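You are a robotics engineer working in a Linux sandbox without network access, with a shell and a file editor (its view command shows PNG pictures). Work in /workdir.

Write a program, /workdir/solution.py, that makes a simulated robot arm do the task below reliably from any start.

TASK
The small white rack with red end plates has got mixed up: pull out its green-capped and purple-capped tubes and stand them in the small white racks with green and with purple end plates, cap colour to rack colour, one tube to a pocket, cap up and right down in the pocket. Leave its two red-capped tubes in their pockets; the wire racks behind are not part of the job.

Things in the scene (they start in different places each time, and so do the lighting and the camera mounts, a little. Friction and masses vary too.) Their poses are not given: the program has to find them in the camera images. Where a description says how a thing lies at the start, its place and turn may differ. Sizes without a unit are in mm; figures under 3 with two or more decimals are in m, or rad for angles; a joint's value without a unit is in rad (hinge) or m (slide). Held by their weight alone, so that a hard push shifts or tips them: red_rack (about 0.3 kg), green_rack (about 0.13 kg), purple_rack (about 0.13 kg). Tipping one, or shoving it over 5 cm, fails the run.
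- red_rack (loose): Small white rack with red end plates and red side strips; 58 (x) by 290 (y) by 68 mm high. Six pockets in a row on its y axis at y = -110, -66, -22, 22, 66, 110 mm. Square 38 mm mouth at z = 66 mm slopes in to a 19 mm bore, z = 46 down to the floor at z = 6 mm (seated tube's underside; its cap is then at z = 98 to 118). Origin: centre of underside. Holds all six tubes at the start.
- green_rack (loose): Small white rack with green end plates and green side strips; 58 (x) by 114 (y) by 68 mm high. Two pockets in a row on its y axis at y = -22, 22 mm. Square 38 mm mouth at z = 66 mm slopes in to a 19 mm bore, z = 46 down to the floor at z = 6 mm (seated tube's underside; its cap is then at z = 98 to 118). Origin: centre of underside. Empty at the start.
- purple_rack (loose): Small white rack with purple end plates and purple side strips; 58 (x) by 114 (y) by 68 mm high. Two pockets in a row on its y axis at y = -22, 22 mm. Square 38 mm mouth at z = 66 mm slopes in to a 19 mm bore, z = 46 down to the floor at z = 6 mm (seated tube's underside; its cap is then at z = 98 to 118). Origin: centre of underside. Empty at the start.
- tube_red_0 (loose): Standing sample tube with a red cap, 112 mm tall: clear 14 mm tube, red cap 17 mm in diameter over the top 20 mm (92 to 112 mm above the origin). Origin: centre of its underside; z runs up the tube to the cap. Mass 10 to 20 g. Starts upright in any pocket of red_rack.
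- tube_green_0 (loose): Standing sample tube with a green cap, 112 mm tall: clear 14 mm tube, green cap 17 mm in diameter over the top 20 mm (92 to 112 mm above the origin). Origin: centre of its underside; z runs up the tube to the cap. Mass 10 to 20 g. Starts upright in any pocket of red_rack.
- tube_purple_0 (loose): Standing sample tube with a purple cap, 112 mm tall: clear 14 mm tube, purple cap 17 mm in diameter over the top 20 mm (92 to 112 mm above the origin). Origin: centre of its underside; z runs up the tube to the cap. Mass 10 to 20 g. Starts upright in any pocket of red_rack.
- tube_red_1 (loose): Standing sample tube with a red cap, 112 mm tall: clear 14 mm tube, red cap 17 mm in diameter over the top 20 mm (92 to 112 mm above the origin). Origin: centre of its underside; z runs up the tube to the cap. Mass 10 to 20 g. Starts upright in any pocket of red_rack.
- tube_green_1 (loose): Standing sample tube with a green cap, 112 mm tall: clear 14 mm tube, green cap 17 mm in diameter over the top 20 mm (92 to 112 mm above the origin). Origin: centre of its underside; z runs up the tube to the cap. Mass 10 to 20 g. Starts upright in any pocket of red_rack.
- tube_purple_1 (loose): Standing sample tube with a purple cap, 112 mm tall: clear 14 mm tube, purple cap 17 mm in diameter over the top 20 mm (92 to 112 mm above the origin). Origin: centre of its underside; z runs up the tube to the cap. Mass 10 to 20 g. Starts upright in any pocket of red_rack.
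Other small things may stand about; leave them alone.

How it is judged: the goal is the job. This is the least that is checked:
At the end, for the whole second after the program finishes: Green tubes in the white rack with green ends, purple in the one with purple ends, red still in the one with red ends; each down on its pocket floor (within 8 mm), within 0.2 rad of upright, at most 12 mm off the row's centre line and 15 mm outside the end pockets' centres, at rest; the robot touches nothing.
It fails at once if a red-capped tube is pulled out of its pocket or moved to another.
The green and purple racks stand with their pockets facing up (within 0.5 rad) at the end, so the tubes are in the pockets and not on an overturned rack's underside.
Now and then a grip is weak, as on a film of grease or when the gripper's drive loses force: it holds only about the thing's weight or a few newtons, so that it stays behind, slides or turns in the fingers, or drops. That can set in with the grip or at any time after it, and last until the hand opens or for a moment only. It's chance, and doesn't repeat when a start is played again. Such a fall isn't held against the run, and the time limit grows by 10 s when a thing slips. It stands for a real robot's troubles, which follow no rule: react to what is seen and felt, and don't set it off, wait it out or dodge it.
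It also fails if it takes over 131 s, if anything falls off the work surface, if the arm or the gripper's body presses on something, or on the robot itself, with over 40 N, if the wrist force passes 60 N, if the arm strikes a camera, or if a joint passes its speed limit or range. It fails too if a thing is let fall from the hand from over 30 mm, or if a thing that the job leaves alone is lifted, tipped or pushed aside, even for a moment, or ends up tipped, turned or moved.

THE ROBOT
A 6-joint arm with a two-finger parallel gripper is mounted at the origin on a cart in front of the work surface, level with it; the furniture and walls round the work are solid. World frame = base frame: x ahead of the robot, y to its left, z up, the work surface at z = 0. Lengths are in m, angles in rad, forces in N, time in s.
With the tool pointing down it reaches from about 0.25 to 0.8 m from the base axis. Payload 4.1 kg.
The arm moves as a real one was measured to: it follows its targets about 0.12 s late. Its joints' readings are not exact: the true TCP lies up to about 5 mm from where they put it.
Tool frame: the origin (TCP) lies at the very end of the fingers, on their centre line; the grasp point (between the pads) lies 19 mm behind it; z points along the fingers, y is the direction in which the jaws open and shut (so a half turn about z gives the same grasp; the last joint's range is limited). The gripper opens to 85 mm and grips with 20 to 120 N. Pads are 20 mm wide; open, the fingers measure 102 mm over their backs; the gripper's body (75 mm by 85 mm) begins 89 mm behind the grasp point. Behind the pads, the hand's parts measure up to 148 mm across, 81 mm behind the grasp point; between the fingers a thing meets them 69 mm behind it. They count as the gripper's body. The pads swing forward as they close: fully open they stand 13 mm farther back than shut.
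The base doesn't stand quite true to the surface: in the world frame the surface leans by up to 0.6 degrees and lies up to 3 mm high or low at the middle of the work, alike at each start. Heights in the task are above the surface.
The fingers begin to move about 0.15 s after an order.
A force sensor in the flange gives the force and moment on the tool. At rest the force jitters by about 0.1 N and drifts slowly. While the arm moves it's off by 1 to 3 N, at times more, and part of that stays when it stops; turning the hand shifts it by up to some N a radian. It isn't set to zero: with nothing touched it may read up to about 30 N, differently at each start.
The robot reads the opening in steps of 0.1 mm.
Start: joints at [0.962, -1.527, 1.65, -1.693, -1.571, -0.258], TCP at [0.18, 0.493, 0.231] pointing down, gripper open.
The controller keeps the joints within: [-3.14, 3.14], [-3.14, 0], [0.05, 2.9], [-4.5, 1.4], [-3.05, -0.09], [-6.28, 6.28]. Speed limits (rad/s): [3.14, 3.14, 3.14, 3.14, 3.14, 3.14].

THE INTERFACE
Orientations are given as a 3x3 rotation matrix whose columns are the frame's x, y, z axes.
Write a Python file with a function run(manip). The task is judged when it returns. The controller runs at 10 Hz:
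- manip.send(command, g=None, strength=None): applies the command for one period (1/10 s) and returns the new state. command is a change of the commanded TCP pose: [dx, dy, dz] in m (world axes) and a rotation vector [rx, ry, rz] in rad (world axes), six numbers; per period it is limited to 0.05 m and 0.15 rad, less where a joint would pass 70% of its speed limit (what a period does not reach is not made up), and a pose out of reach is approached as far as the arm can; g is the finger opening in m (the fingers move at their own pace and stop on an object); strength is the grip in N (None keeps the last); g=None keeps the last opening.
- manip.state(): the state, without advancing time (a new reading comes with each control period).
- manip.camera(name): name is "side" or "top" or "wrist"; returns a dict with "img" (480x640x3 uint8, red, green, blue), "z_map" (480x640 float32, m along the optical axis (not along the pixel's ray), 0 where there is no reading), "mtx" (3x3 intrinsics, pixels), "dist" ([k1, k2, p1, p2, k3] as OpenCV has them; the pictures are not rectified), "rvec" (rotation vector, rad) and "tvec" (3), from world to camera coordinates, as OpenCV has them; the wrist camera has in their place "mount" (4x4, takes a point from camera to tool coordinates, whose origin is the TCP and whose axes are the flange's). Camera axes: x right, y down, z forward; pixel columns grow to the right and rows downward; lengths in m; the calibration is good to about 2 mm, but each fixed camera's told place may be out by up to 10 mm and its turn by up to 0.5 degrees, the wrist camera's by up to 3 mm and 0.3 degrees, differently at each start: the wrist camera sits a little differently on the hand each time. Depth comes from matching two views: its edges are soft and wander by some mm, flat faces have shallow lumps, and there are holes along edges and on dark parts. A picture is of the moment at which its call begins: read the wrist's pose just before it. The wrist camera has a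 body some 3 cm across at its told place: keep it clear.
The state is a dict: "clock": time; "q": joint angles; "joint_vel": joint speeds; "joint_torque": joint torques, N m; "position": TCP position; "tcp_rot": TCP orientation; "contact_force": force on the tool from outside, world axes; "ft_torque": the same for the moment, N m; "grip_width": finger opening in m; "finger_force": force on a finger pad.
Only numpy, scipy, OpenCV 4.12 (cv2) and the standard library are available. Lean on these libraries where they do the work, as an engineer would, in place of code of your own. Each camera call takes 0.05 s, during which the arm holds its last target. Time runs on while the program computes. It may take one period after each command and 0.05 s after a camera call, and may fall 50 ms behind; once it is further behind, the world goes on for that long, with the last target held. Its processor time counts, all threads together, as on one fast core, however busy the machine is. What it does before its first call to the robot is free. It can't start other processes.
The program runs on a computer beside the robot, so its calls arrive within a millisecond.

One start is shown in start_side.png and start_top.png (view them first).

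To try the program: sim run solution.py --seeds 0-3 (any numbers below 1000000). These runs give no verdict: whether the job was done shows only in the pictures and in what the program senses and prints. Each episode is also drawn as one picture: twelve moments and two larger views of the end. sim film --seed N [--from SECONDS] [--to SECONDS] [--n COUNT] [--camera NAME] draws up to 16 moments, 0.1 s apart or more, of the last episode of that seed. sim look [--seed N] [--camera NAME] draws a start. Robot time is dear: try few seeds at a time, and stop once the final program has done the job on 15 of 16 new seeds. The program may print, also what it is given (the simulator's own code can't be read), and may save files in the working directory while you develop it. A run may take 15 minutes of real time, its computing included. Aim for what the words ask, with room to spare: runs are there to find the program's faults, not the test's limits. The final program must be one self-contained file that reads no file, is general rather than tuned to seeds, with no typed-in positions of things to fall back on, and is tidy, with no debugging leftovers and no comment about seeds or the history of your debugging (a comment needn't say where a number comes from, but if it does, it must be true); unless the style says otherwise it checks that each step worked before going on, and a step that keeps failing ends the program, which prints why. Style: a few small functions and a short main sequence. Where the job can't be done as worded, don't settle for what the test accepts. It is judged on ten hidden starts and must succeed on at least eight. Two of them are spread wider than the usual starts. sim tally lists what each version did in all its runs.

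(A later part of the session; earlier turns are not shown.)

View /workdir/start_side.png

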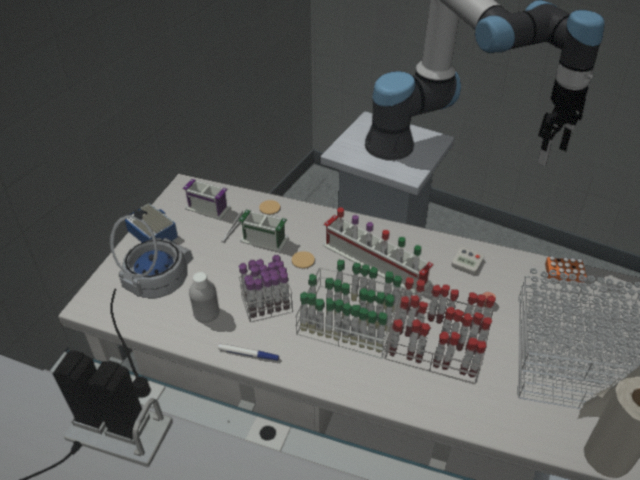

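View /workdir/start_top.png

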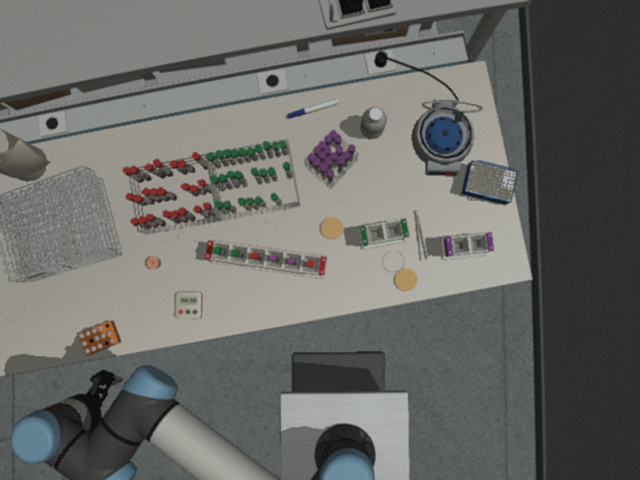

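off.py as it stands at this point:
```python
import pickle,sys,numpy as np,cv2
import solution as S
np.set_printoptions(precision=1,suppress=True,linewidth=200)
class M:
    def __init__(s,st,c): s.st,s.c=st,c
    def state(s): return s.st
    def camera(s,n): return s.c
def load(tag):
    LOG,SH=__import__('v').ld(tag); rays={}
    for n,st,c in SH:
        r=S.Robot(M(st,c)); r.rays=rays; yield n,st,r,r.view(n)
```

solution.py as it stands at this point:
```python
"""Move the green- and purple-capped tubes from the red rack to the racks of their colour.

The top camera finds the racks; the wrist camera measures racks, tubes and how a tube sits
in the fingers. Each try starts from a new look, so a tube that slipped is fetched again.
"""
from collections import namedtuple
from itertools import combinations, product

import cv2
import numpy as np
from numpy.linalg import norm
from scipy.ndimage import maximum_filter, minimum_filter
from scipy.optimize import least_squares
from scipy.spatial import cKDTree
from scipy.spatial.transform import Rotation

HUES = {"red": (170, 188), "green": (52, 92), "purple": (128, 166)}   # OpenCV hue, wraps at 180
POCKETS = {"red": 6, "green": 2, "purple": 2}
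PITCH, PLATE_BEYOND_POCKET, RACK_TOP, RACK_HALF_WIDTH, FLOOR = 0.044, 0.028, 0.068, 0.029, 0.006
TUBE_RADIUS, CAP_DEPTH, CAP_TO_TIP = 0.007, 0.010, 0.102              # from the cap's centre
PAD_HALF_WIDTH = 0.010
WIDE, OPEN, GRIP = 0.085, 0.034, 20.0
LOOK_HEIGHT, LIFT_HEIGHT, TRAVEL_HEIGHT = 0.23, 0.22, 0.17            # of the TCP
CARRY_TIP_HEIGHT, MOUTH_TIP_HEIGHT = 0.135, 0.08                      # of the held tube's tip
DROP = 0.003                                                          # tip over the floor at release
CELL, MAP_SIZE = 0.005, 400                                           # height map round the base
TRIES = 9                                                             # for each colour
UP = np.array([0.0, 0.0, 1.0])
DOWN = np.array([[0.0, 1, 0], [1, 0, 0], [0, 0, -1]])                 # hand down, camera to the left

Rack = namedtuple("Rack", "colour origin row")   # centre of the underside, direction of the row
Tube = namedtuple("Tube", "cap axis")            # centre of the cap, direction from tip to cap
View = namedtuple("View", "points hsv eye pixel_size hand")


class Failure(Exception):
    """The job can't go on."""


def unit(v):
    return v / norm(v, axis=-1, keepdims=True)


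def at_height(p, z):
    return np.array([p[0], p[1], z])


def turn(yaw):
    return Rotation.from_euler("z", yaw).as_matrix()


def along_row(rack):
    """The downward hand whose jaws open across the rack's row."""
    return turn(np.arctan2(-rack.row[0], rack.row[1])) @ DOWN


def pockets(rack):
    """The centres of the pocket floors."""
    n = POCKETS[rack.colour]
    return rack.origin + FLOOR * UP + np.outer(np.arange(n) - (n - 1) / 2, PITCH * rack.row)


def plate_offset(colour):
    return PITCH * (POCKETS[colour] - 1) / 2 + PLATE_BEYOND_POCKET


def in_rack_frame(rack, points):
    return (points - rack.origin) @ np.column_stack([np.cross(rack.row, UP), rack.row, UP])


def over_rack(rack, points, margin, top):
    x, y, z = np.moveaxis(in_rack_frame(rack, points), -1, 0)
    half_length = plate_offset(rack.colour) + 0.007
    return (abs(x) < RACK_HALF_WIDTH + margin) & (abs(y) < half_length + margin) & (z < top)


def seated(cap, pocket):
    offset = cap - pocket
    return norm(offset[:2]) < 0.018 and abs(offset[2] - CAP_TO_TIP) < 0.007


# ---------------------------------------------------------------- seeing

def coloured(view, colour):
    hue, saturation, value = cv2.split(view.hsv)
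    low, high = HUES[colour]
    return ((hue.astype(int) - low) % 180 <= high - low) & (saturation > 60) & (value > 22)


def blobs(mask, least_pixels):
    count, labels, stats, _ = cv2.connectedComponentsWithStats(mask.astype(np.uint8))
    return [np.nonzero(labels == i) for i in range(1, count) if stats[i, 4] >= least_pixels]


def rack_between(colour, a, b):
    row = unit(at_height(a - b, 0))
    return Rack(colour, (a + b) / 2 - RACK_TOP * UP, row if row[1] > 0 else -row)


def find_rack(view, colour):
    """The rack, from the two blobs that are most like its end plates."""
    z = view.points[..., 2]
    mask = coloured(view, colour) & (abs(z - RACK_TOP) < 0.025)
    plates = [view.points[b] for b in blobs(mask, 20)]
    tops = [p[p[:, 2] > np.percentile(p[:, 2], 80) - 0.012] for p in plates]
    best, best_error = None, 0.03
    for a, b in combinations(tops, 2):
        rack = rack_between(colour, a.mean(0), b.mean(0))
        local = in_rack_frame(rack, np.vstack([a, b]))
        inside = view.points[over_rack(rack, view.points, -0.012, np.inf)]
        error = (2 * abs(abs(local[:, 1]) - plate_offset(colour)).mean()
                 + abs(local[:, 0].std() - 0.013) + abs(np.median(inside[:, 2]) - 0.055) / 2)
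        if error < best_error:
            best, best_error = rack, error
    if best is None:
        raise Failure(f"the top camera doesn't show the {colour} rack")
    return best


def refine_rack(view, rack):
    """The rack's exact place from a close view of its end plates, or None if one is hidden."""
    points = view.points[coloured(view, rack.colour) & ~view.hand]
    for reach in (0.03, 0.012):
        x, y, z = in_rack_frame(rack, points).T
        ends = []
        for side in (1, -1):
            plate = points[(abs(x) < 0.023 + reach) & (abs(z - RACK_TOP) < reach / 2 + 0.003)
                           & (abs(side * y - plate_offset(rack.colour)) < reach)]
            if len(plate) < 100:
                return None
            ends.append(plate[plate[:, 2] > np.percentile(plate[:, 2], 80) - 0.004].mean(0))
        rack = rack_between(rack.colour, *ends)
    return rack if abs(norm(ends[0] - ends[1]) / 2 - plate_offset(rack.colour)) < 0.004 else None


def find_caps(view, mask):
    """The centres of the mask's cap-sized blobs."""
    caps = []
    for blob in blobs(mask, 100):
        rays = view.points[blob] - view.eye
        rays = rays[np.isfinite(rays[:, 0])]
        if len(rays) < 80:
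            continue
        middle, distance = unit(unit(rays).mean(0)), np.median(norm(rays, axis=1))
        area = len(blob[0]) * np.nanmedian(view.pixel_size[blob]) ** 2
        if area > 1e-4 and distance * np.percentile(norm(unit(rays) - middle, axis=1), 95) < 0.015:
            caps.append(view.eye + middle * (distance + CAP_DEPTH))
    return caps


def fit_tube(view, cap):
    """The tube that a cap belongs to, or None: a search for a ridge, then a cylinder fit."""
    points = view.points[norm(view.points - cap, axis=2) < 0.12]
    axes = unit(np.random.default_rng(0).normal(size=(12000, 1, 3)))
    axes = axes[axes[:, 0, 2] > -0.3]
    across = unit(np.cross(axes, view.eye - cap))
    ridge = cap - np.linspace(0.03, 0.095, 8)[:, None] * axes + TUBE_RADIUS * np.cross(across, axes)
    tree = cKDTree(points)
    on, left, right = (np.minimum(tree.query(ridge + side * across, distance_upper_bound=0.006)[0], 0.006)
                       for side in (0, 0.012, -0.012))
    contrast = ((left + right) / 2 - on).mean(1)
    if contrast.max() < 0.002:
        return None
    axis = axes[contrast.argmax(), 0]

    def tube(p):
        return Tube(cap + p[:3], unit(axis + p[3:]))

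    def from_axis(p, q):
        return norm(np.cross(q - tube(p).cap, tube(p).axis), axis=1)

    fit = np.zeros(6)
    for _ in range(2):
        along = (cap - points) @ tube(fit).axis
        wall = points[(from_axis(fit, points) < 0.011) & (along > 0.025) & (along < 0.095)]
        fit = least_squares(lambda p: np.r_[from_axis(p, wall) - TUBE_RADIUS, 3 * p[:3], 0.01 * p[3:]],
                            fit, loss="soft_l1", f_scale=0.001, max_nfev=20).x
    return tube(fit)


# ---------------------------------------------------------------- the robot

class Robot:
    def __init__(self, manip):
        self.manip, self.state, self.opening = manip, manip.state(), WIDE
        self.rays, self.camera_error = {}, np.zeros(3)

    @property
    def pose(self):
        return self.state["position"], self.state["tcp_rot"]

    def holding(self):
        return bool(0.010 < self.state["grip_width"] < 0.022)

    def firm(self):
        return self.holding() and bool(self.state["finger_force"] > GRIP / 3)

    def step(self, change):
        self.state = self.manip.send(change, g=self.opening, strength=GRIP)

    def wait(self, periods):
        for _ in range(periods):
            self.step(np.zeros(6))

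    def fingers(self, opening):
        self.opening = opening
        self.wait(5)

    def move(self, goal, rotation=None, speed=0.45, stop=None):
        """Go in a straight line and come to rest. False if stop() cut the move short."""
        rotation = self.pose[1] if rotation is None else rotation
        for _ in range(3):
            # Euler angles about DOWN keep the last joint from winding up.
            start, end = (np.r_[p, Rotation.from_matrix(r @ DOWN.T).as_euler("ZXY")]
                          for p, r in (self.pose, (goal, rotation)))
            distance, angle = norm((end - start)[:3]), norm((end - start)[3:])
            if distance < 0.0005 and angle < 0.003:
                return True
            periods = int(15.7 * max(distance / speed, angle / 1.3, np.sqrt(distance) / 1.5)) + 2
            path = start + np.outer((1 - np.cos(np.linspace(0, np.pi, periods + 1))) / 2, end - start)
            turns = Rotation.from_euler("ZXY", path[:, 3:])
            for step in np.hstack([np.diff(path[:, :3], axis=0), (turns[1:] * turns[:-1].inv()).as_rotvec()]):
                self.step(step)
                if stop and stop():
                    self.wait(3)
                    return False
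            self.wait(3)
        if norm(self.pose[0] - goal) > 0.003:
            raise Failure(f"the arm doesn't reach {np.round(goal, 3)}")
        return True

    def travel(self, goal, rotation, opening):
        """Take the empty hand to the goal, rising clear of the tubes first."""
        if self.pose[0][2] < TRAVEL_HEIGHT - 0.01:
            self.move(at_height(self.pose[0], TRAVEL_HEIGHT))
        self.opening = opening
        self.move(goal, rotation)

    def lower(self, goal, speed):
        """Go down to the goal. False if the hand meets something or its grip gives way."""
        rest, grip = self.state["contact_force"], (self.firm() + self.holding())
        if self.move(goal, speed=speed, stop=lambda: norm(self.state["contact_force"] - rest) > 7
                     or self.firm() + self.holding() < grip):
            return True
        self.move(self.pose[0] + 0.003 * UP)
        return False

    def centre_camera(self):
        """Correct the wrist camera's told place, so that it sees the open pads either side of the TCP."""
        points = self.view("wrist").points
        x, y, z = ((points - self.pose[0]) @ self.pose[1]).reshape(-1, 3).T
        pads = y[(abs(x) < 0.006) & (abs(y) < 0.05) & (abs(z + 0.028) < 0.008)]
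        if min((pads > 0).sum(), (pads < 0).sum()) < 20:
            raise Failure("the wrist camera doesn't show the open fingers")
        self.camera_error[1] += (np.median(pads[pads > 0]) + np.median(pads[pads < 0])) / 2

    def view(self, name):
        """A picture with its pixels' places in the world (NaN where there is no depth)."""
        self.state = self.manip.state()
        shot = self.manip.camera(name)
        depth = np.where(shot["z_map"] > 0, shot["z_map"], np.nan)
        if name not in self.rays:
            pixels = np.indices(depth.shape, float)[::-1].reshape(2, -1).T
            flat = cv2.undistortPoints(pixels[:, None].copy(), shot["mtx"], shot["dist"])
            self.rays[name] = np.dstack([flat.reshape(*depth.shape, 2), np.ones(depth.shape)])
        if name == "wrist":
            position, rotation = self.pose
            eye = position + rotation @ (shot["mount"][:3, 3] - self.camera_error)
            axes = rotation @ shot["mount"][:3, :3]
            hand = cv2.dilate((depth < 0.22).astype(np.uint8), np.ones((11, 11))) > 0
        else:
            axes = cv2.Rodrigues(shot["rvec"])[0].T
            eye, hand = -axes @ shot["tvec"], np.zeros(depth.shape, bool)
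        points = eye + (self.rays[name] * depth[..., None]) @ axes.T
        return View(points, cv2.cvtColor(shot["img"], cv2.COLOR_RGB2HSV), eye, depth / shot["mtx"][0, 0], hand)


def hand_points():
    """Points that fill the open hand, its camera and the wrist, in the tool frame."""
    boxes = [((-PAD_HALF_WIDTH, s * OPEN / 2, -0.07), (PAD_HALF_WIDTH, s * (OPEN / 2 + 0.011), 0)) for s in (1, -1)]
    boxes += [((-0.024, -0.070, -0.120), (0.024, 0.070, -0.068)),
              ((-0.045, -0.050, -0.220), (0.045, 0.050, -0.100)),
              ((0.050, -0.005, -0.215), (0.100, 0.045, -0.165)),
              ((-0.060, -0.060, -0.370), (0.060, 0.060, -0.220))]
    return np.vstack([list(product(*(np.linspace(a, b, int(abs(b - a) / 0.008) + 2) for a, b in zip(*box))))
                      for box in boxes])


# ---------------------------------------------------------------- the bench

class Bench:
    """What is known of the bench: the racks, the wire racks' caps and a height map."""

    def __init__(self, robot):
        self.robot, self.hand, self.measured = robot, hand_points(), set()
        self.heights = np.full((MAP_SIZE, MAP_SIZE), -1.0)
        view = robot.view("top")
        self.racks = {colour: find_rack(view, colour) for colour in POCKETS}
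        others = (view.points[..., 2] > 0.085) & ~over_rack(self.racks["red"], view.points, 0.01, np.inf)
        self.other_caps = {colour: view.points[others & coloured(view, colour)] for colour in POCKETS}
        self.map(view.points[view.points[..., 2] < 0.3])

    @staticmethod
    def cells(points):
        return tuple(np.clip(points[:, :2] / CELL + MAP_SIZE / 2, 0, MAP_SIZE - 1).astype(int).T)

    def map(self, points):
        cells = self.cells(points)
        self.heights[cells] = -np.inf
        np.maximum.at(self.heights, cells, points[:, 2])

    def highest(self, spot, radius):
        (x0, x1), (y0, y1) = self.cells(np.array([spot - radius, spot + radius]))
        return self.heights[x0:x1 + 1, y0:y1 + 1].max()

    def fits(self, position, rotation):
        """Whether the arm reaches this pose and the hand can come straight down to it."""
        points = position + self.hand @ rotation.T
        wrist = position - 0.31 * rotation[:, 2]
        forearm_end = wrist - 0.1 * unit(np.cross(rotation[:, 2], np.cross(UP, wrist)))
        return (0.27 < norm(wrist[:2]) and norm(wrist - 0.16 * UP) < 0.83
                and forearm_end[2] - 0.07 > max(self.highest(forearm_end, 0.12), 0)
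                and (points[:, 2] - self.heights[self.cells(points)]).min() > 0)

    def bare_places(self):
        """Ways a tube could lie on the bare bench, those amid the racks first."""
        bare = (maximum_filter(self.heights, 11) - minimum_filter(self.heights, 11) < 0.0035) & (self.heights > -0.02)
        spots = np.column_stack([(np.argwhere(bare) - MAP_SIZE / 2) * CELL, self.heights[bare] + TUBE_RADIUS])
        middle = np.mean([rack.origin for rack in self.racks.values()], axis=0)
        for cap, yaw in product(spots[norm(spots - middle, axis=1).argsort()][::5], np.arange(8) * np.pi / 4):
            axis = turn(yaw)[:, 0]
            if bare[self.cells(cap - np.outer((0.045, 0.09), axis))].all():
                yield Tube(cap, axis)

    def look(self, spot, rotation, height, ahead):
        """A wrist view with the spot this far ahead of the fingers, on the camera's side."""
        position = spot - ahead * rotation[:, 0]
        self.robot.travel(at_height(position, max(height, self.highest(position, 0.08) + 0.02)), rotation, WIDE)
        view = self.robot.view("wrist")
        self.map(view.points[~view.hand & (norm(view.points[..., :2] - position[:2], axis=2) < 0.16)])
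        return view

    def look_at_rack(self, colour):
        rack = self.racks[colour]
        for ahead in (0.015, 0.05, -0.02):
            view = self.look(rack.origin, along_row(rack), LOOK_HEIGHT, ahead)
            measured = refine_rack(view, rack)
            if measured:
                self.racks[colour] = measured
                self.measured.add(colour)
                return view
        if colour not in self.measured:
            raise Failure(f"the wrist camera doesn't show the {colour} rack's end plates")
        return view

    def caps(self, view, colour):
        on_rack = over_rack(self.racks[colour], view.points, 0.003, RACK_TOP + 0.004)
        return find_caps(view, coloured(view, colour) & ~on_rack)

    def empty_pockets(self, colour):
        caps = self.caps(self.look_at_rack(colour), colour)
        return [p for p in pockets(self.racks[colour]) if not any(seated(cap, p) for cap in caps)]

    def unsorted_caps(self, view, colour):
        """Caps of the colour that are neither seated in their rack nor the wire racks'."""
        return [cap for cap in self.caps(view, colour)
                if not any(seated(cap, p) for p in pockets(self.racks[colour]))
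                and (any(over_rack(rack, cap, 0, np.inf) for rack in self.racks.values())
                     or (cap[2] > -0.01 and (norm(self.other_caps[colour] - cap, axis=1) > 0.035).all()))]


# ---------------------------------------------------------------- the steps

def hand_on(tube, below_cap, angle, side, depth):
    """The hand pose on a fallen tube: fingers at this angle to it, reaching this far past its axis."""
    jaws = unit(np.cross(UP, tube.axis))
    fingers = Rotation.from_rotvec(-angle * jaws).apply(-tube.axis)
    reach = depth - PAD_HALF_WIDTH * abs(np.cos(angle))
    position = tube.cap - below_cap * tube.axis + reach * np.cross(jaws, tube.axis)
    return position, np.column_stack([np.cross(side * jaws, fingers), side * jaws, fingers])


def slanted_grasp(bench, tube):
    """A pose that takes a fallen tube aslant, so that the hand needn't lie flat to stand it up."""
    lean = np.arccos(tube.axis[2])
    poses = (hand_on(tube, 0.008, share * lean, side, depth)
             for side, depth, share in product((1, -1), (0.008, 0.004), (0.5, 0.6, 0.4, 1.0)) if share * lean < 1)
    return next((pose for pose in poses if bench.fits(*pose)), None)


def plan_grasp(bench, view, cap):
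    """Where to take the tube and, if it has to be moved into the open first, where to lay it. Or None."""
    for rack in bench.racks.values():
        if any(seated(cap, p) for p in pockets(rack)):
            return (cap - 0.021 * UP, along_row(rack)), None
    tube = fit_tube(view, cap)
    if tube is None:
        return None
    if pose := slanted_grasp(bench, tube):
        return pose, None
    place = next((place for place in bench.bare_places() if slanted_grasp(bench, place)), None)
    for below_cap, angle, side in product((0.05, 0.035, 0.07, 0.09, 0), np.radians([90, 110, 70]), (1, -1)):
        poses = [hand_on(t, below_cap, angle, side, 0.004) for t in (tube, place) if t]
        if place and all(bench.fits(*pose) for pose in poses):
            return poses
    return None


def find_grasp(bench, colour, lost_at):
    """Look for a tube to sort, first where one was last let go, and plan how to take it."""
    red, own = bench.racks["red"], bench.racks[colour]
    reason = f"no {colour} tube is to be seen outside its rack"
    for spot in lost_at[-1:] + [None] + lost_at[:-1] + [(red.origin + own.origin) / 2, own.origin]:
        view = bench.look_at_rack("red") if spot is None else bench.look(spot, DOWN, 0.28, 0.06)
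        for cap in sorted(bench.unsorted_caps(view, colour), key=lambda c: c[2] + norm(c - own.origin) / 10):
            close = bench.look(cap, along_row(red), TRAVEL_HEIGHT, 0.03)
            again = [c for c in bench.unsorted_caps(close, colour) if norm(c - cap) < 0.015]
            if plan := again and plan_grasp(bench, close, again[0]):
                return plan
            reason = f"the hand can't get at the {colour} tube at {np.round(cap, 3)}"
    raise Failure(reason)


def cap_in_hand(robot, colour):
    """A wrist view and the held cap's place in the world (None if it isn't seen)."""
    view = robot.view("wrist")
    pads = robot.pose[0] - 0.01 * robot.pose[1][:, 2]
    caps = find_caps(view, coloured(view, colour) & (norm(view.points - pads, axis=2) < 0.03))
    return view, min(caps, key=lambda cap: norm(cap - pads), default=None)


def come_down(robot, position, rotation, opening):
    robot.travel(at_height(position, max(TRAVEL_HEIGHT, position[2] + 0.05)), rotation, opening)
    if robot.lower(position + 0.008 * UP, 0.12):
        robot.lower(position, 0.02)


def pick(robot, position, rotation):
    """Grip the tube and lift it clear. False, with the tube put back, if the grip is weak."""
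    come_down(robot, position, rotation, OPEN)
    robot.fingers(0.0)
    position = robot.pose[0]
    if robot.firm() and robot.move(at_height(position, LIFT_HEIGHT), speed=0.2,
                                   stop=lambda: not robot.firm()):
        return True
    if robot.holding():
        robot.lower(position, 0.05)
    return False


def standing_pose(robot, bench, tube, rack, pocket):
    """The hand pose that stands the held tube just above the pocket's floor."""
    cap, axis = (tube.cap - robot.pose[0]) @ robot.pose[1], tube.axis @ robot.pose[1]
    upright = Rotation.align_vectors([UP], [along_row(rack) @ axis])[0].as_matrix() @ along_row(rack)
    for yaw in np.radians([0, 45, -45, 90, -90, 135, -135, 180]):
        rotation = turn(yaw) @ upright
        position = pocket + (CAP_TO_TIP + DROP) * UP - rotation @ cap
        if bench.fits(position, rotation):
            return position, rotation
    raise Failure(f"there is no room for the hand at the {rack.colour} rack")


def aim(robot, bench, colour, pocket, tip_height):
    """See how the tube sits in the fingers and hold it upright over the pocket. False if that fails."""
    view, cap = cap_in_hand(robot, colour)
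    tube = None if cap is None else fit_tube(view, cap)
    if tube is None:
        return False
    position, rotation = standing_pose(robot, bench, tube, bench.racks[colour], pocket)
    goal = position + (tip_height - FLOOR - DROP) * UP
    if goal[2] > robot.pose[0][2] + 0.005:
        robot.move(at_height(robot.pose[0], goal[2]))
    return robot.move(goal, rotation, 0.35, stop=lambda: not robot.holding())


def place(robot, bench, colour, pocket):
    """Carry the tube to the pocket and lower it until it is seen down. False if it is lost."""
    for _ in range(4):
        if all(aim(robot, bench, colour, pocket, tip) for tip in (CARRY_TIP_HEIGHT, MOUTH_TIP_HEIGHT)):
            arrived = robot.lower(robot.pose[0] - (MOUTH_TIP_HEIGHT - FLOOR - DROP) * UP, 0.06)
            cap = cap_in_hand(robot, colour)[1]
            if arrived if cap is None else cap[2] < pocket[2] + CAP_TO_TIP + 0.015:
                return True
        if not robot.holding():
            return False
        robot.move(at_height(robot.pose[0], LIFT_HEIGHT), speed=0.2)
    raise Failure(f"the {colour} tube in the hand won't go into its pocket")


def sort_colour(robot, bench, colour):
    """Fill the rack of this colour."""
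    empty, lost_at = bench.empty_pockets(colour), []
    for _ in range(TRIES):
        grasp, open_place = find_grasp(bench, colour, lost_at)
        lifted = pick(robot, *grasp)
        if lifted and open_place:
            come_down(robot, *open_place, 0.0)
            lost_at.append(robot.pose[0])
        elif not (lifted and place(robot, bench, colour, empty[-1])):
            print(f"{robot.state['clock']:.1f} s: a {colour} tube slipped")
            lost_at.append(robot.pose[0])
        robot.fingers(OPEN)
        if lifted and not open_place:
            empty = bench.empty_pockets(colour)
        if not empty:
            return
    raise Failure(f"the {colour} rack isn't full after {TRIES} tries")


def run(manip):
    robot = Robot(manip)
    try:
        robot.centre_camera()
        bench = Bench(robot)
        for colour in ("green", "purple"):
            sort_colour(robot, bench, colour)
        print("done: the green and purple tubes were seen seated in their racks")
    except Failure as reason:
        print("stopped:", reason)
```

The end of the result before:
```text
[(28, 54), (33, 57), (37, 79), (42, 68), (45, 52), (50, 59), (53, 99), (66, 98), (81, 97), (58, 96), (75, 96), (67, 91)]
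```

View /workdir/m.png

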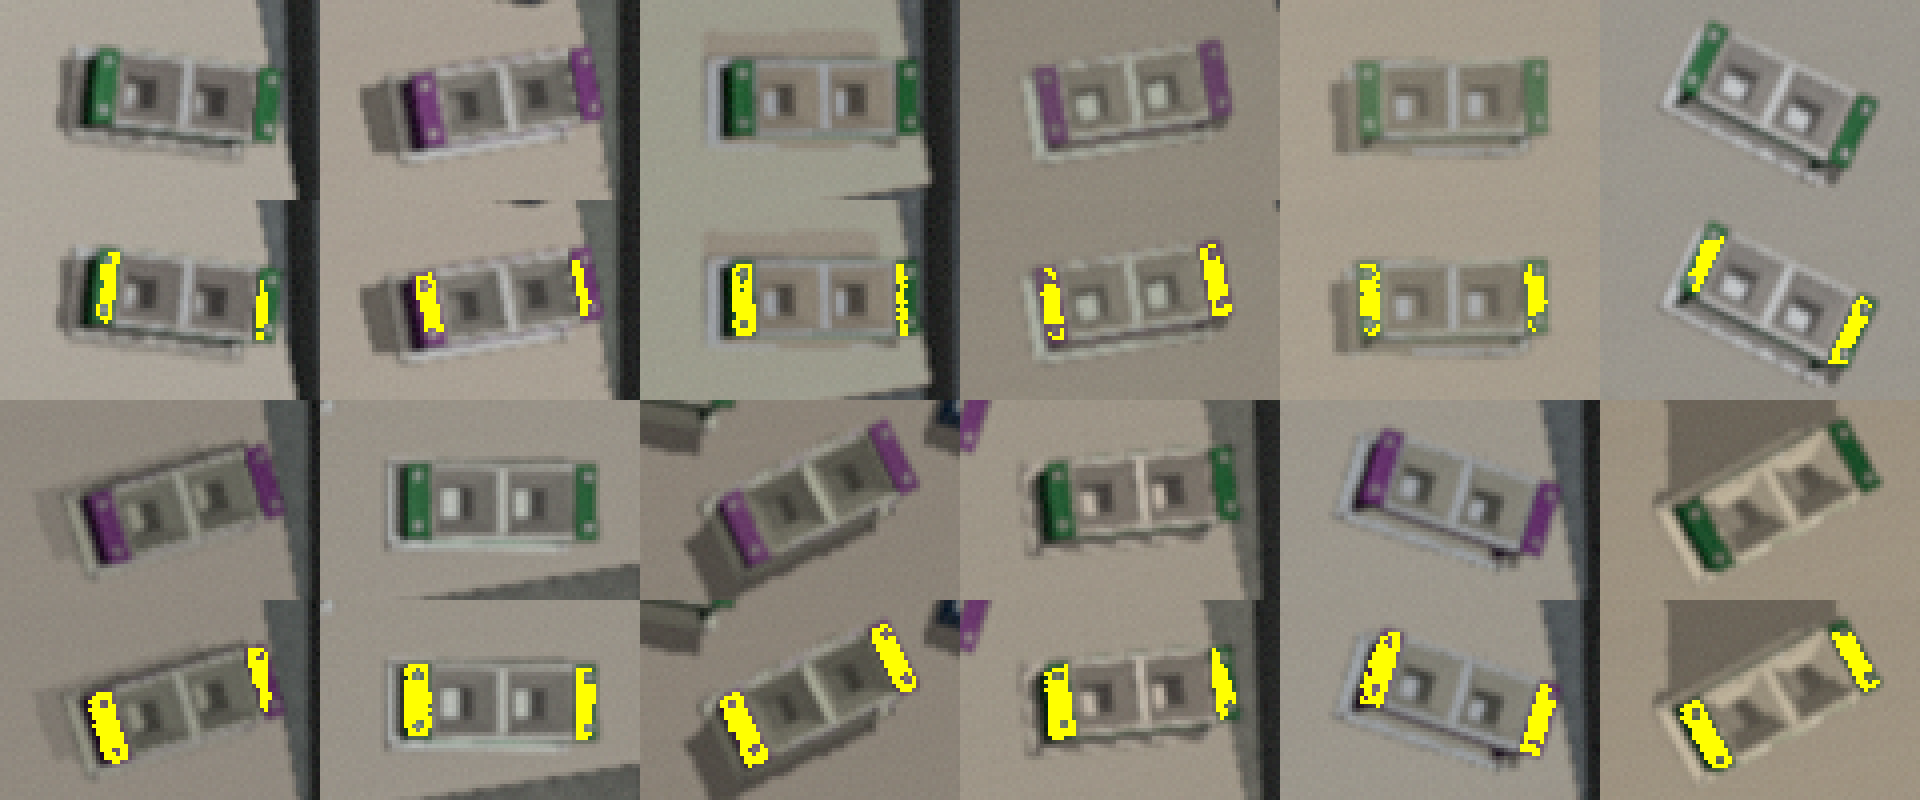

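```bash
cd /workdir; python3 - <<'E'
s=open('solution.py').read()
def R(a,b):
    global s
    assert s.count(a)==1,a
    s=s.replace(a,b)
def B(a,b,new):
    global s
    i=s.index(a); j=s.index(b,i); s=s[:i]+new+s[j:]
B("HUES =","Rack = ",'''HUES = {"red": (170, 188), "green": (52, 92), "purple": (128, 166)}   # OpenCV hue, wraps at 180
POCKETS = {"red": 6, "green": 2, "purple": 2}
PITCH, PLATE_BEYOND_POCKET = 0.044, 0.028                    # along a rack's row
RACK_TOP, RACK_HALF_WIDTH, FLOOR = 0.068, 0.029, 0.006
TUBE_RADIUS, PAD_HALF_WIDTH = 0.007, 0.010
CAP_DEPTH, CAP_TO_TIP = 0.010, 0.102                         # from the cap's centre to its top, the tip
WIDE, OPEN, GRIP = 0.085, 0.034, 20.0                        # jaws to look, jaws to grasp, force
LOOK_HEIGHT, LIFT_HEIGHT, TRAVEL_HEIGHT = 0.23, 0.22, 0.17   # of the TCP
CARRY_TIP_HEIGHT, MOUTH_TIP_HEIGHT = 0.135, 0.08             # of the held tube's tip
RELEASE_GAP = 0.003                                          # from the tip to the pocket's floor
CELL, MAP_SIZE = 0.005, 400                                  # height map, centred on the base
TRIES = 9                                                    # grasps for each colour
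UP = np.array([0.0, 0.0, 1.0])
DOWN = np.array([[0.0, 1, 0], [1, 0, 0], [0, 0, -1]])        # hand down, camera to the left

''')
s=s.replace("DROP","RELEASE_GAP")
R("saturation > 60","saturation > 50")
R("blobs(mask, 20)","blobs(mask, 15)")
R("None, 0.03\n","None, 0.035\n")
R("< reach / 2 + 0.003)","< 0.7 * reach)")
R('''            axes = cv2.Rodrigues(shot["rvec"])[0].T
''','''            # Holes lie along edges: give them the depth of the nearest thing beside them.
            nearest = minimum_filter(np.nan_to_num(depth, nan=9.0), 7)
            depth = np.where(np.isnan(depth) & (nearest < 9), nearest, depth)
            axes = cv2.Rodrigues(shot["rvec"])[0].T
''')
R("Take the empty hand to the goal, rising clear of the tubes first.","Go to the goal, rising clear of the standing tubes first.")
B("    def lower","    def centre_camera",'''    def lower(self, goal, speed):
        """Go down to the goal. False if the hand meets something or its grip gives way."""
        rest, was_firm, was_holding = self.state["contact_force"], self.firm(), self.holding()

        def trouble():
            return (norm(self.state["contact_force"] - rest) > 7
                    or (was_firm and not self.firm()) or (was_holding and not self.holding()))

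        if self.move(goal, speed=speed, stop=trouble):
            return True
        self.move(self.pose[0] + 0.003 * UP)
        return False

''')
R('return bool(0.010 < self.state["grip_width"] < 0.022)','return 0.010 < self.state["grip_width"] < 0.022')
R('bool(self.state["finger_force"] > GRIP / 3)','self.state["finger_force"] > GRIP / 3')
B("    boxes = [((-PAD","    return np.vstack",'''    boxes = [((-PAD_HALF_WIDTH, side * OPEN / 2, -0.070), (PAD_HALF_WIDTH, side * (OPEN / 2 + 0.011), 0))
             for side in (1, -1)]
    boxes += [((-0.024, -0.070, -0.120), (0.024, 0.070, -0.068)),    # linkage
              ((-0.045, -0.050, -0.220), (0.045, 0.050, -0.100)),    # body
              ((0.050, -0.005, -0.215), (0.100, 0.045, -0.165)),     # camera
              ((-0.060, -0.060, -0.370), (0.060, 0.060, -0.220))]    # wrist
''')
R('''        bare = (maximum_filter(self.heights, 11) - minimum_filter(self.heights, 11) < 0.0035) & (self.heights > -0.02)
''','''        relief = maximum_filter(self.heights, 11) - minimum_filter(self.heights, 11)
        bare = (relief < 0.0035) & (abs(self.heights) < 0.02)
''')
R('''    def look_at_rack(self, colour):
''','''    def look_at_rack(self, colour):
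        """A wrist view of the rack, from which its place is measured anew."""
''')
B("    place = next((place","    return None\n\n\ndef find_grasp",'''    laid = next((t for t in bench.bare_places() if slanted_grasp(bench, t)), None)
    if laid is None:
        return None
    for below_cap, angle, side in product((0.05, 0.035, 0.07, 0.09, 0), np.radians([90, 110, 70]), (1, -1)):
        poses = [hand_on(t, below_cap, angle, side, 0.004) for t in (tube, laid)]
        if all(bench.fits(*pose) for pose in poses):
            return poses
''')
R('''def come_down(robot, position, rotation, opening):
''','''def come_down(robot, position, rotation, opening):
    """Go over the pose and feel the way down to it."""
''')
R('''    """Look for a tube to sort, first where one was last let go, and plan how to take it."""
    red, own = bench.racks["red"], bench.racks[colour]
''','''    """Look for a tube to sort, first where one was last let go, and plan how to take it."""
    red, own = bench.racks["red"], bench.racks[colour]
''')
R('''    for spot in lost_at[-1:] + [None] + lost_at[:-1] + [(red.origin + own.origin) / 2, own.origin]:
        view = bench.look_at_rack("red") if spot is None else''','''    for spot in lost_at[-1:] + [red] + lost_at[:-1] + [(red.origin + own.origin) / 2, own.origin]:
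        view = bench.look_at_rack("red") if spot is red else''')
R('''        lifted = pick(robot, *grasp)
        if lifted and open_place:
            come_down(robot, *open_place, 0.0)
            lost_at.append(robot.pose[0])
        elif not (lifted and place(robot, bench, colour, empty[-1])):
            print(f"{robot.state['clock']:.1f} s: a {colour} tube slipped")
            lost_at.append(robot.pose[0])
''','''        lifted = pick(robot, *grasp)
        if lifted and open_place:
            come_down(robot, *open_place, 0.0)
            lost_at.append(robot.pose[0])
        elif not (lifted and place(robot, bench, colour, empty[-1])):
            print(f"{robot.state['clock']:.1f} s: the grip on a {colour} tube didn't hold; trying again")
            lost_at.append(robot.pose[0])
''')
R("Carry the tube to the pocket and lower it until it is seen down. False if it is lost.","Carry the tube to the pocket and lower it right down. False if it is lost on the way.")
open('solution.py','w').write(s)
E
cat > g2.py <<'E'
from off import *
import glob,inspect
src=inspect.getsource(S.find_rack).replace("        if error < best_error","        E.append(error)\n        if error < best_error")
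exec(src,S.__dict__)
res={k:[] for k in S.POCKETS}
for f in glob.glob('t/*.pkl'):
    st,c=pickle.load(open(f,'rb')); v=S.Robot(M(st,c)).view('top')
    for k in res:
        S.E=[]; r=S.find_rack(v,k); e=sorted(S.E)+[1]
        res[k].append((e[0]*1e3,e[1]*1e3,(e[1]-e[0])*1e3,sorted([len(b[0]) for b in S.blobs(S.coloured(v,k)&(abs(v.points[...,2]-.068)<.025)&S.over_rack(r,v.points,.01,1),1)])[-2],*r.origin*1e3))
for k in res: r=np.array(res[k]); print(k,r.min(0),r.max(0))
E
python3 g2.py; sim run solution.py --seeds 200-207
```

```text
red [  7.8  23.1   6.2  80.  374.6  49.2 -10.4] [  21.8 1000.   979.7  120.   515.1  323.6   12.6]
green [   6.2   22.5   12.3   51.   441.3 -401.8   -8.5] [  15.6 1000.   991.2   92.   664.3  -10.6   15.7]
purple [   7.5   38.6   28.8   58.   450.4 -394.3   -8.8] [  18.3 1000.   992.4   98.   635.9  -25.1   16.2]
seed 200: ran (71.13 s, 0.93 s of it while the program computed)
  peaks (forces smoothed over 0.04 s; joint_speed as a share of its limit): {'wrist_N': 1.92, 'joint_speed': 0.41}
  printed:
    done: the green and purple tubes were seen seated in their racks
seed 201: ran (84.79 s, 1.64 s of it while the program computed)
  peaks (forces smoothed over 0.04 s; joint_speed as a share of its limit): {'wrist_N': 48.81, 'joint_speed': 0.44}
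  printed:
    29.4 s: the grip on a green tube didn't hold; trying again
    53.7 s: the grip on a purple tube didn't hold; trying again
    done: the green and purple tubes were seen seated in their racks
seed 202: ran (67.34 s, 0.84 s of it while the program computed)
  peaks (forces smoothed over 0.04 s; joint_speed as a share of its limit): {'wrist_N': 1.92, 'joint_speed': 0.42}
  printed:
    done: the green and purple tubes were seen seated in their racks
seed 203: ran (68.57 s, 0.67 s of it while the program computed)
  peaks (forces smoothed over 0.04 s; joint_speed as a share of its limit): {'wrist_N': 1.93, 'joint_speed': 0.45}
  printed:
    done: the green and purple tubes were seen seated in their racks
seed 204: ran (70.29 s, 0.89 s of it while the program computed)
  peaks (forces smoothed over 0.04 s; joint_speed as a share of its limit): {'wrist_N': 1.96, 'joint_speed': 0.4}
  printed:
    done: the green and purple tubes were seen seated in their racks
seed 205: ran (83.89 s, 0.89 s of it while the program computed)
  peaks (forces smoothed over 0.04 s; joint_speed as a share of its limit): {'wrist_N': 2.08, 'joint_speed': 0.39}
  printed:
    26.2 s: the grip on a green tube didn't hold; trying again
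    51.9 s: the grip on a purple tube didn't hold; trying again
    done: the green and purple tubes were seen seated in their racks
seed 206: ran (67.61 s, 1.11 s of it while the program computed)
  peaks (forces smoothed over 0.04 s; joint_speed as a share of its limit): {'wrist_N': 1.9, 'joint_speed': 0.43}
  printed:
    done: the green and purple tubes were seen seated in their racks
seed 207: ran (66.7 s, 0.6 s of it while the program computed)
  peaks (forces smoothed over 0.04 s; joint_speed as a share of its limit): {'wrist_N': 1.97, 'joint_speed': 0.36}
  printed:
    done: the green and purple tubes were seen seated in their racks
seed 200 drawn, picture: /workdir/pics/film_61_200.png
seed 201 drawn, picture: /workdir/pics/film_61_201.png
seed 202 drawn, picture: /workdir/pics/film_61_202.png
seed 203 drawn, picture: /workdir/pics/film_61_203.png
seed 204 drawn, picture: /workdir/pics/film_61_204.png
seed 205 drawn, picture: /workdir/pics/film_61_205.png
seed 206 drawn, picture: /workdir/pics/film_61_206.png
seed 207 drawn, picture: /workdir/pics/film_61_207.png
8 run
```

```bash
cd /workdir; sim film --seed 201 --from 25.5 --to 30 --n 16 --camera wrist; sim film --seed 201 --from 49.5 --to 54 --n 16 --camera wrist
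```

```text
picture: /workdir/pics/part_4_201.png
picture: /workdir/pics/part_5_201.png
```

View /workdir/pics/part_4_201.png

View /workdir/pics/part_5_201.png

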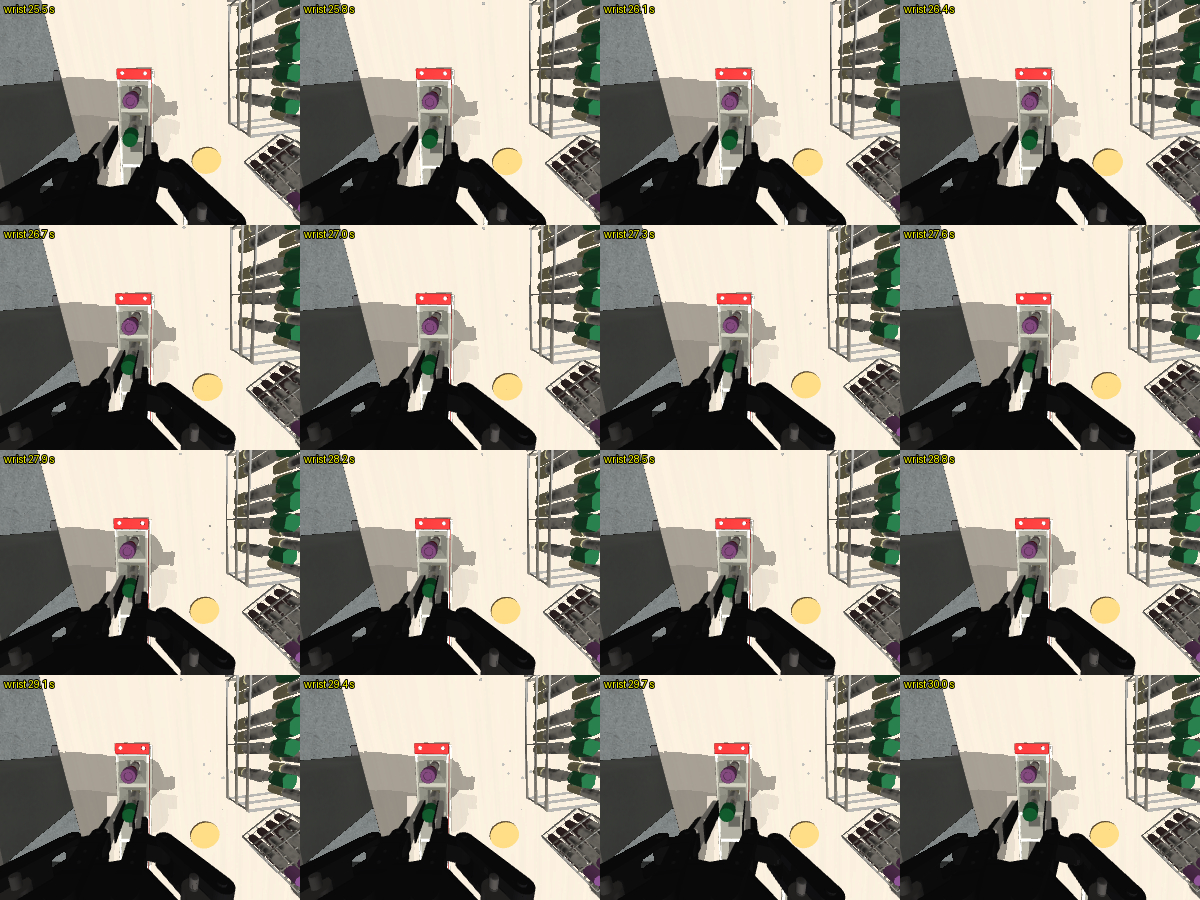

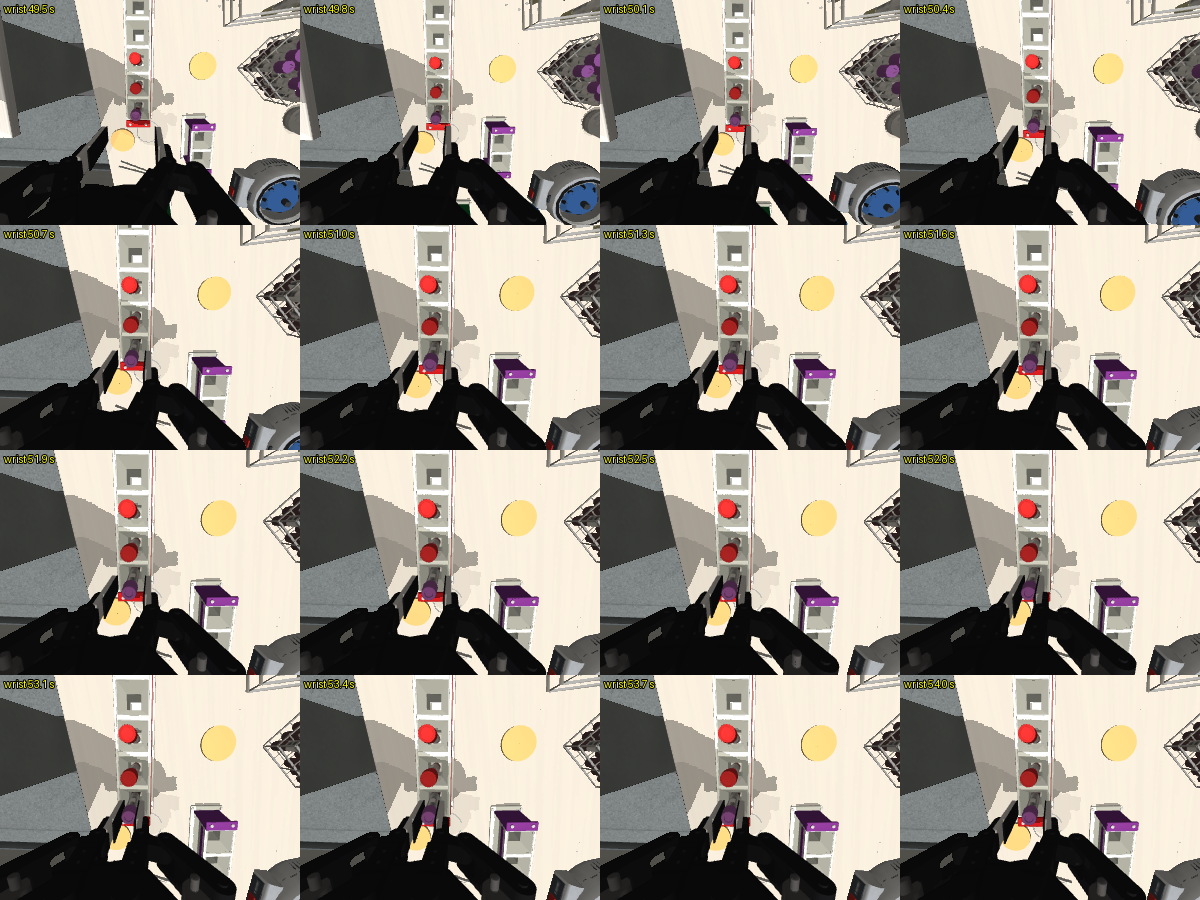

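```bash
cd /workdir; python3 - <<'E'
s=open('solution.py').read()
def R(a,b):
    global s
    assert s.count(a)==1,a
    s=s.replace(a,b)
def B(a,b,new):
    global s
    i=s.index(a); j=s.index(b,i); s=s[:i]+new+s[j:]
B("def pick(","def standing_pose",'''def pick(robot, position, rotation):
    """Grip the tube and lift it clear. False if it is lost, or the grip is weak while it is still down."""
    come_down(robot, position, rotation, OPEN)
    robot.fingers(0.0)
    start = robot.pose[0]

    def gave_way():
        return not (robot.firm() if robot.pose[0][2] < start[2] + 0.005 else robot.holding())

    return not gave_way() and robot.move(at_height(start, LIFT_HEIGHT), speed=0.2, stop=gave_way)


''')
B("def place(","        if not robot.holding():\n            return False\n        robot.move",'''def insert(robot, colour, pocket):
    """Lower the aimed tube to the pocket's floor, watching for its cap to slide. False if it won't go."""
    goal, blocked = robot.pose[0][2] - (MOUTH_TIP_HEIGHT - FLOOR - RELEASE_GAP), False
    for _ in range(4):
        if not robot.holding():
            return False
        cap = cap_in_hand(robot, colour)[1]
        gap = robot.pose[0][2] - goal if cap is None else cap[2] - pocket[2] - CAP_TO_TIP - RELEASE_GAP
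        if gap < (0.012 if blocked else 0.003):
            return True
        way, speed = (gap - 0.02, 0.08) if gap > 0.03 else (gap, 0.025)
        blocked = not robot.lower(robot.pose[0] - way * UP, speed)
    return False


def place(robot, bench, colour, pocket):
    """Carry the tube to the pocket and lower it right down. False if it is lost on the way."""
    for _ in range(4):
        aimed = all(aim(robot, bench, colour, pocket, tip) for tip in (CARRY_TIP_HEIGHT, MOUTH_TIP_HEIGHT))
        if aimed and insert(robot, colour, pocket):
            return True
''')
open('solution.py','w').write(s)
E
cat solution.py tail.py drop.py > dbg2.py; sim run dbg2.py --seeds 17,18,19,20 | sed 's/array//g' | grep -v "refine_rack (\|caps in\|fit_tube ('cap', (\[ *[-0-9. ]*, *[-0-9. ]*, -2"
```

```text
seed 17: ran (82.18 s, 1.68 s of it while the program computed)
  peaks (forces smoothed over 0.04 s; joint_speed as a share of its limit): {'wrist_N': 2.35, 'joint_speed': 0.47}
  printed:
    12.4 pick (True, ([0.4655, 0.1431, 0.0886]), ([ 0.,  0., -1.]))
    DROP 13.9417 0.7186252496052612 [ 0.4945 -0.1531  0.2214]
    14.8 place False
    14.8 s: the grip on a green tube didn't hold; trying again
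    18.0 fit_tube ('LYING', Tube(cap=([ 0.4994, -0.2299,  0.0129]), axis=([ 0.0959, -0.9951,  0.0226])))
    25.0 pick (True, ([ 0.4907, -0.1403,  0.0103]), ([ 0.0349, -0.3615, -0.9317]))
    34.0 fit_tube ('LYING', Tube(cap=([ 0.4613, -0.024 ,  0.0109]), axis=([ 0.7028, -0.7113,  0.0103])))
    40.2 pick (False, ([ 0.4557, -0.0182,  0.0139]), ([-0.4944,  0.5004, -0.7108]))
    40.2 s: the grip on a green tube didn't hold; trying again
    44.6 fit_tube ('LYING', Tube(cap=([ 0.4614, -0.024 ,  0.0106]), axis=([ 0.6937, -0.7202,  0.0072])))
    52.5 pick (True, ([ 0.4559, -0.0182,  0.0137]), ([-0.4888,  0.5074, -0.7097]))
    52.6 fit_tube ('cap', ([-4.5, -0.2, -5.2]), 'axis', ([-0.699,  0.009, -0.715]), 'tip', ([66.8, -1.1, 67.7]))
    55.9 fit_tube ('cap', ([-4.6, -0.1, -5.4]), 'axis', ([-0.702,  0.012, -0.712]), 'tip', ([67. , -1.4, 67.3]))
    59.9 place True
    71.3 pick (True, ([0.4724, 0.2749, 0.089 ]), ([ 0.,  0., -1.]))
    78.7 place True
    done: the green and purple tubes were seen seated in their racks
    WEAK at 14.3 [ 0.5039 -0.2546  0.2218] [(0.0, 21.0), (0.0, 15.1), (0.0, 0.8), (0.0, 0.0), (0.0, 0.0), (0.0, 0.0), (0.0, 0.0), (0.0, 6.0), (0.0, 20.9), (0.0, 33.6)]
    WEAK at 14.7 [ 0.5074 -0.2926  0.2219] [(0.0, 0.0), (0.0, 0.0), (0.0, 0.0), (0.0, 6.0), (0.0, 20.9), (0.0, 33.6), (0.0, 34.0), (0.0, 34.0), (0.0, 40.0), (0.0, 54.9)]
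    WEAK at 39.9 [ 0.4556 -0.0182  0.0142] [(1.6, 17.1), (0.4, 17.3), (0.7, 17.2), (0.8, 17.2), (0.8, 17.2), (0.0, 23.2), (0.0, 33.9), (0.0, 34.0), (0.0, 34.0), (0.0, 34.0)]
    tag 59649
seed 18: ran (81.41 s, 2.06 s of it while the program computed)
  peaks (forces smoothed over 0.04 s; joint_speed as a share of its limit): {'wrist_N': 5.38, 'joint_speed': 0.43}
  printed:
    13.5 pick (True, ([0.4173, 0.1197, 0.0904]), ([ 0.,  0., -1.]))
    DROP 15.3 0.9016944403557533 [ 0.5191 -0.2475  0.2221]
    16.1 place False
    16.1 s: the grip on a green tube didn't hold; trying again
    17.4 refine_rack None
    18.1 refine_rack None
    18.8 refine_rack None
    20.6 fit_tube ('LYING', Tube(cap=([ 0.5551, -0.4204,  0.0839]), axis=([ 0.1103, -0.9916,  0.0677])))
    25.0 pick (False, ([ 0.5497, -0.3711,  0.0765]), ([ 0.0075, -0.0673, -0.9977]))
    25.0 s: the grip on a green tube didn't hold; trying again
    28.3 fit_tube ('LYING', Tube(cap=([ 0.5537, -0.4207,  0.0839]), axis=([ 0.0979, -0.9929,  0.068 ])))
    33.8 pick (True, ([ 0.5488, -0.3713,  0.0765]), ([ 0.0067, -0.0677, -0.9977]))
    43.3 fit_tube ('LYING', Tube(cap=([ 0.4276, -0.0299,  0.0111]), axis=([ 0.7061, -0.708 ,  0.0116])))
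    51.3 pick (True, ([ 0.422 , -0.0242,  0.0141]), ([-0.4964,  0.4977, -0.7112]))
    51.5 fit_tube ('cap', ([-7.3, -0.2, -4.4]), 'axis', ([-0.697, -0.016, -0.717]), 'tip', ([63.7,  1.5, 68.8]))
    54.7 fit_tube ('cap', ([-7.2, -0.2, -4.2]), 'axis', ([-0.701, -0.018, -0.713]), 'tip', ([64.3,  1.6, 68.6]))
    58.8 place True
    70.5 pick (True, ([0.4356, 0.2481, 0.0879]), ([ 0.,  0., -1.]))
    77.9 place True
    done: the green and purple tubes were seen seated in their racks
    WEAK at 15.7 [ 0.5379 -0.3166  0.2223] [(0.0, 21.0), (0.0, 15.1), (0.0, 0.8), (0.0, 0.0), (0.0, 0.0), (0.0, 0.0), (0.0, 6.0), (0.0, 20.9), (0.0, 33.6), (0.0, 34.0)]
    WEAK at 16.1 [ 0.5409 -0.3275  0.2224] [(0.0, 0.0), (0.0, 0.0), (0.0, 6.0), (0.0, 20.9), (0.0, 33.6), (0.0, 34.0), (0.0, 34.0), (0.0, 40.0), (0.0, 54.9), (0.0, 69.9)]
    WEAK at 24.7 [ 0.5496 -0.3711  0.0768] [(0.9, 14.1), (0.2, 14.2), (0.2, 14.1), (0.4, 14.1), (0.4, 14.1), (0.0, 20.0), (0.0, 33.5), (0.0, 34.0), (0.0, 34.0), (0.0, 34.0)]
    tag 63081
seed 19: ran (56.94 s, 1.24 s of it while the program computed)
  peaks (forces smoothed over 0.04 s; joint_speed as a share of its limit): {'wrist_N': 2.63, 'joint_speed': 0.47}
  printed:
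    12.8 pick (True, ([0.4449, 0.2238, 0.0882]), ([ 0.,  0., -1.]))
    DROP 13.525 0.1343526408506196 [0.4478 0.18   0.22  ]
    14.4 place False
    14.4 s: the grip on a green tube didn't hold; trying again
    19.6 fit_tube ('LYING', Tube(cap=([ 0.4937, -0.0046,  0.0097]), axis=([ 0.2757, -0.9611,  0.0152])))
    27.2 pick (True, ([0.4914, 0.0032, 0.0127]), ([-0.1935,  0.6745, -0.7125]))
    34.4 place True
    45.9 pick (True, ([0.452 , 0.267 , 0.0866]), ([ 0.,  0., -1.]))
    53.5 place True
    done: the green and purple tubes were seen seated in their racks
    WEAK at 13.9 [0.4537 0.09   0.2201] [(0.0, 21.0), (0.0, 15.1), (0.0, 0.8), (0.0, 0.0), (0.0, 0.0), (0.0, 0.0), (0.0, 0.0), (0.0, 6.0), (0.0, 20.9), (0.0, 33.6)]
    WEAK at 14.3 [0.459  0.     0.2201] [(0.0, 0.0), (0.0, 0.0), (0.0, 0.0), (0.0, 6.0), (0.0, 20.9), (0.0, 33.6), (0.0, 34.0), (0.0, 34.0), (0.0, 40.0), (0.0, 54.9)]
    tag 54674
seed 20: ran (60.1 s, 1.1 s of it while the program computed)
  peaks (forces smoothed over 0.04 s; joint_speed as a share of its limit): {'wrist_N': 2.65, 'joint_speed': 0.64}
  printed:
    12.2 pick (True, ([ 0.4691, -0.0565,  0.0902]), ([ 0.,  0., -1.]))
    DROP 12.6 0.16588899476706165 [ 0.4709 -0.0697  0.22  ]
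    13.5 place False
    13.5 s: the grip on a green tube didn't hold; trying again
    17.1 fit_tube ('LYING', Tube(cap=([ 0.4966, -0.245 ,  0.0211]), axis=([ 0.0267, -0.9946,  0.0999])))
    24.2 pick (True, ([ 0.4964, -0.2368,  0.0226]), ([-0.0149,  0.5547, -0.8319]))
    31.5 place True
    41.8 pick (False, ([0.4691, 0.0753, 0.0909]), ([ 0.,  0., -1.]))
    41.8 s: the grip on a green tube didn't hold; trying again
    49.9 pick (True, ([0.4689, 0.0755, 0.0909]), ([ 0.,  0., -1.]))
    56.6 place True
    done: the green and purple tubes were seen seated in their racks
    WEAK at 13.0 [ 0.4822 -0.1559  0.2211] [(0.0, 21.0), (0.0, 15.1), (0.0, 0.8), (0.0, 0.0), (0.0, 0.0), (0.0, 0.0), (0.0, 0.0), (0.0, 6.0), (0.0, 20.9), (0.0, 33.6)]
    WEAK at 13.4 [ 0.4933 -0.2473  0.2217] [(0.0, 0.0), (0.0, 0.0), (0.0, 0.0), (0.0, 6.0), (0.0, 20.9), (0.0, 33.6), (0.0, 34.0), (0.0, 34.0), (0.0, 40.0), (0.0, 54.9)]
    WEAK at 41.5 [0.469  0.0753 0.0913] [(0.3, 17.3), (0.4, 17.3), (0.4, 17.3), (24.6, 15.4), (24.6, 15.4), (0.0, 21.3), (0.0, 33.7), (0.0, 34.0), (0.0, 34.0), (0.0, 34.0)]
    tag 24277
seed 17 drawn, picture: /workdir/pics/film_65_17.png
seed 18 drawn, picture: /workdir/pics/film_65_18.png
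seed 19 drawn, picture: /workdir/pics/film_65_19.png
seed 20 drawn, picture: /workdir/pics/film_65_20.png
4 run
```

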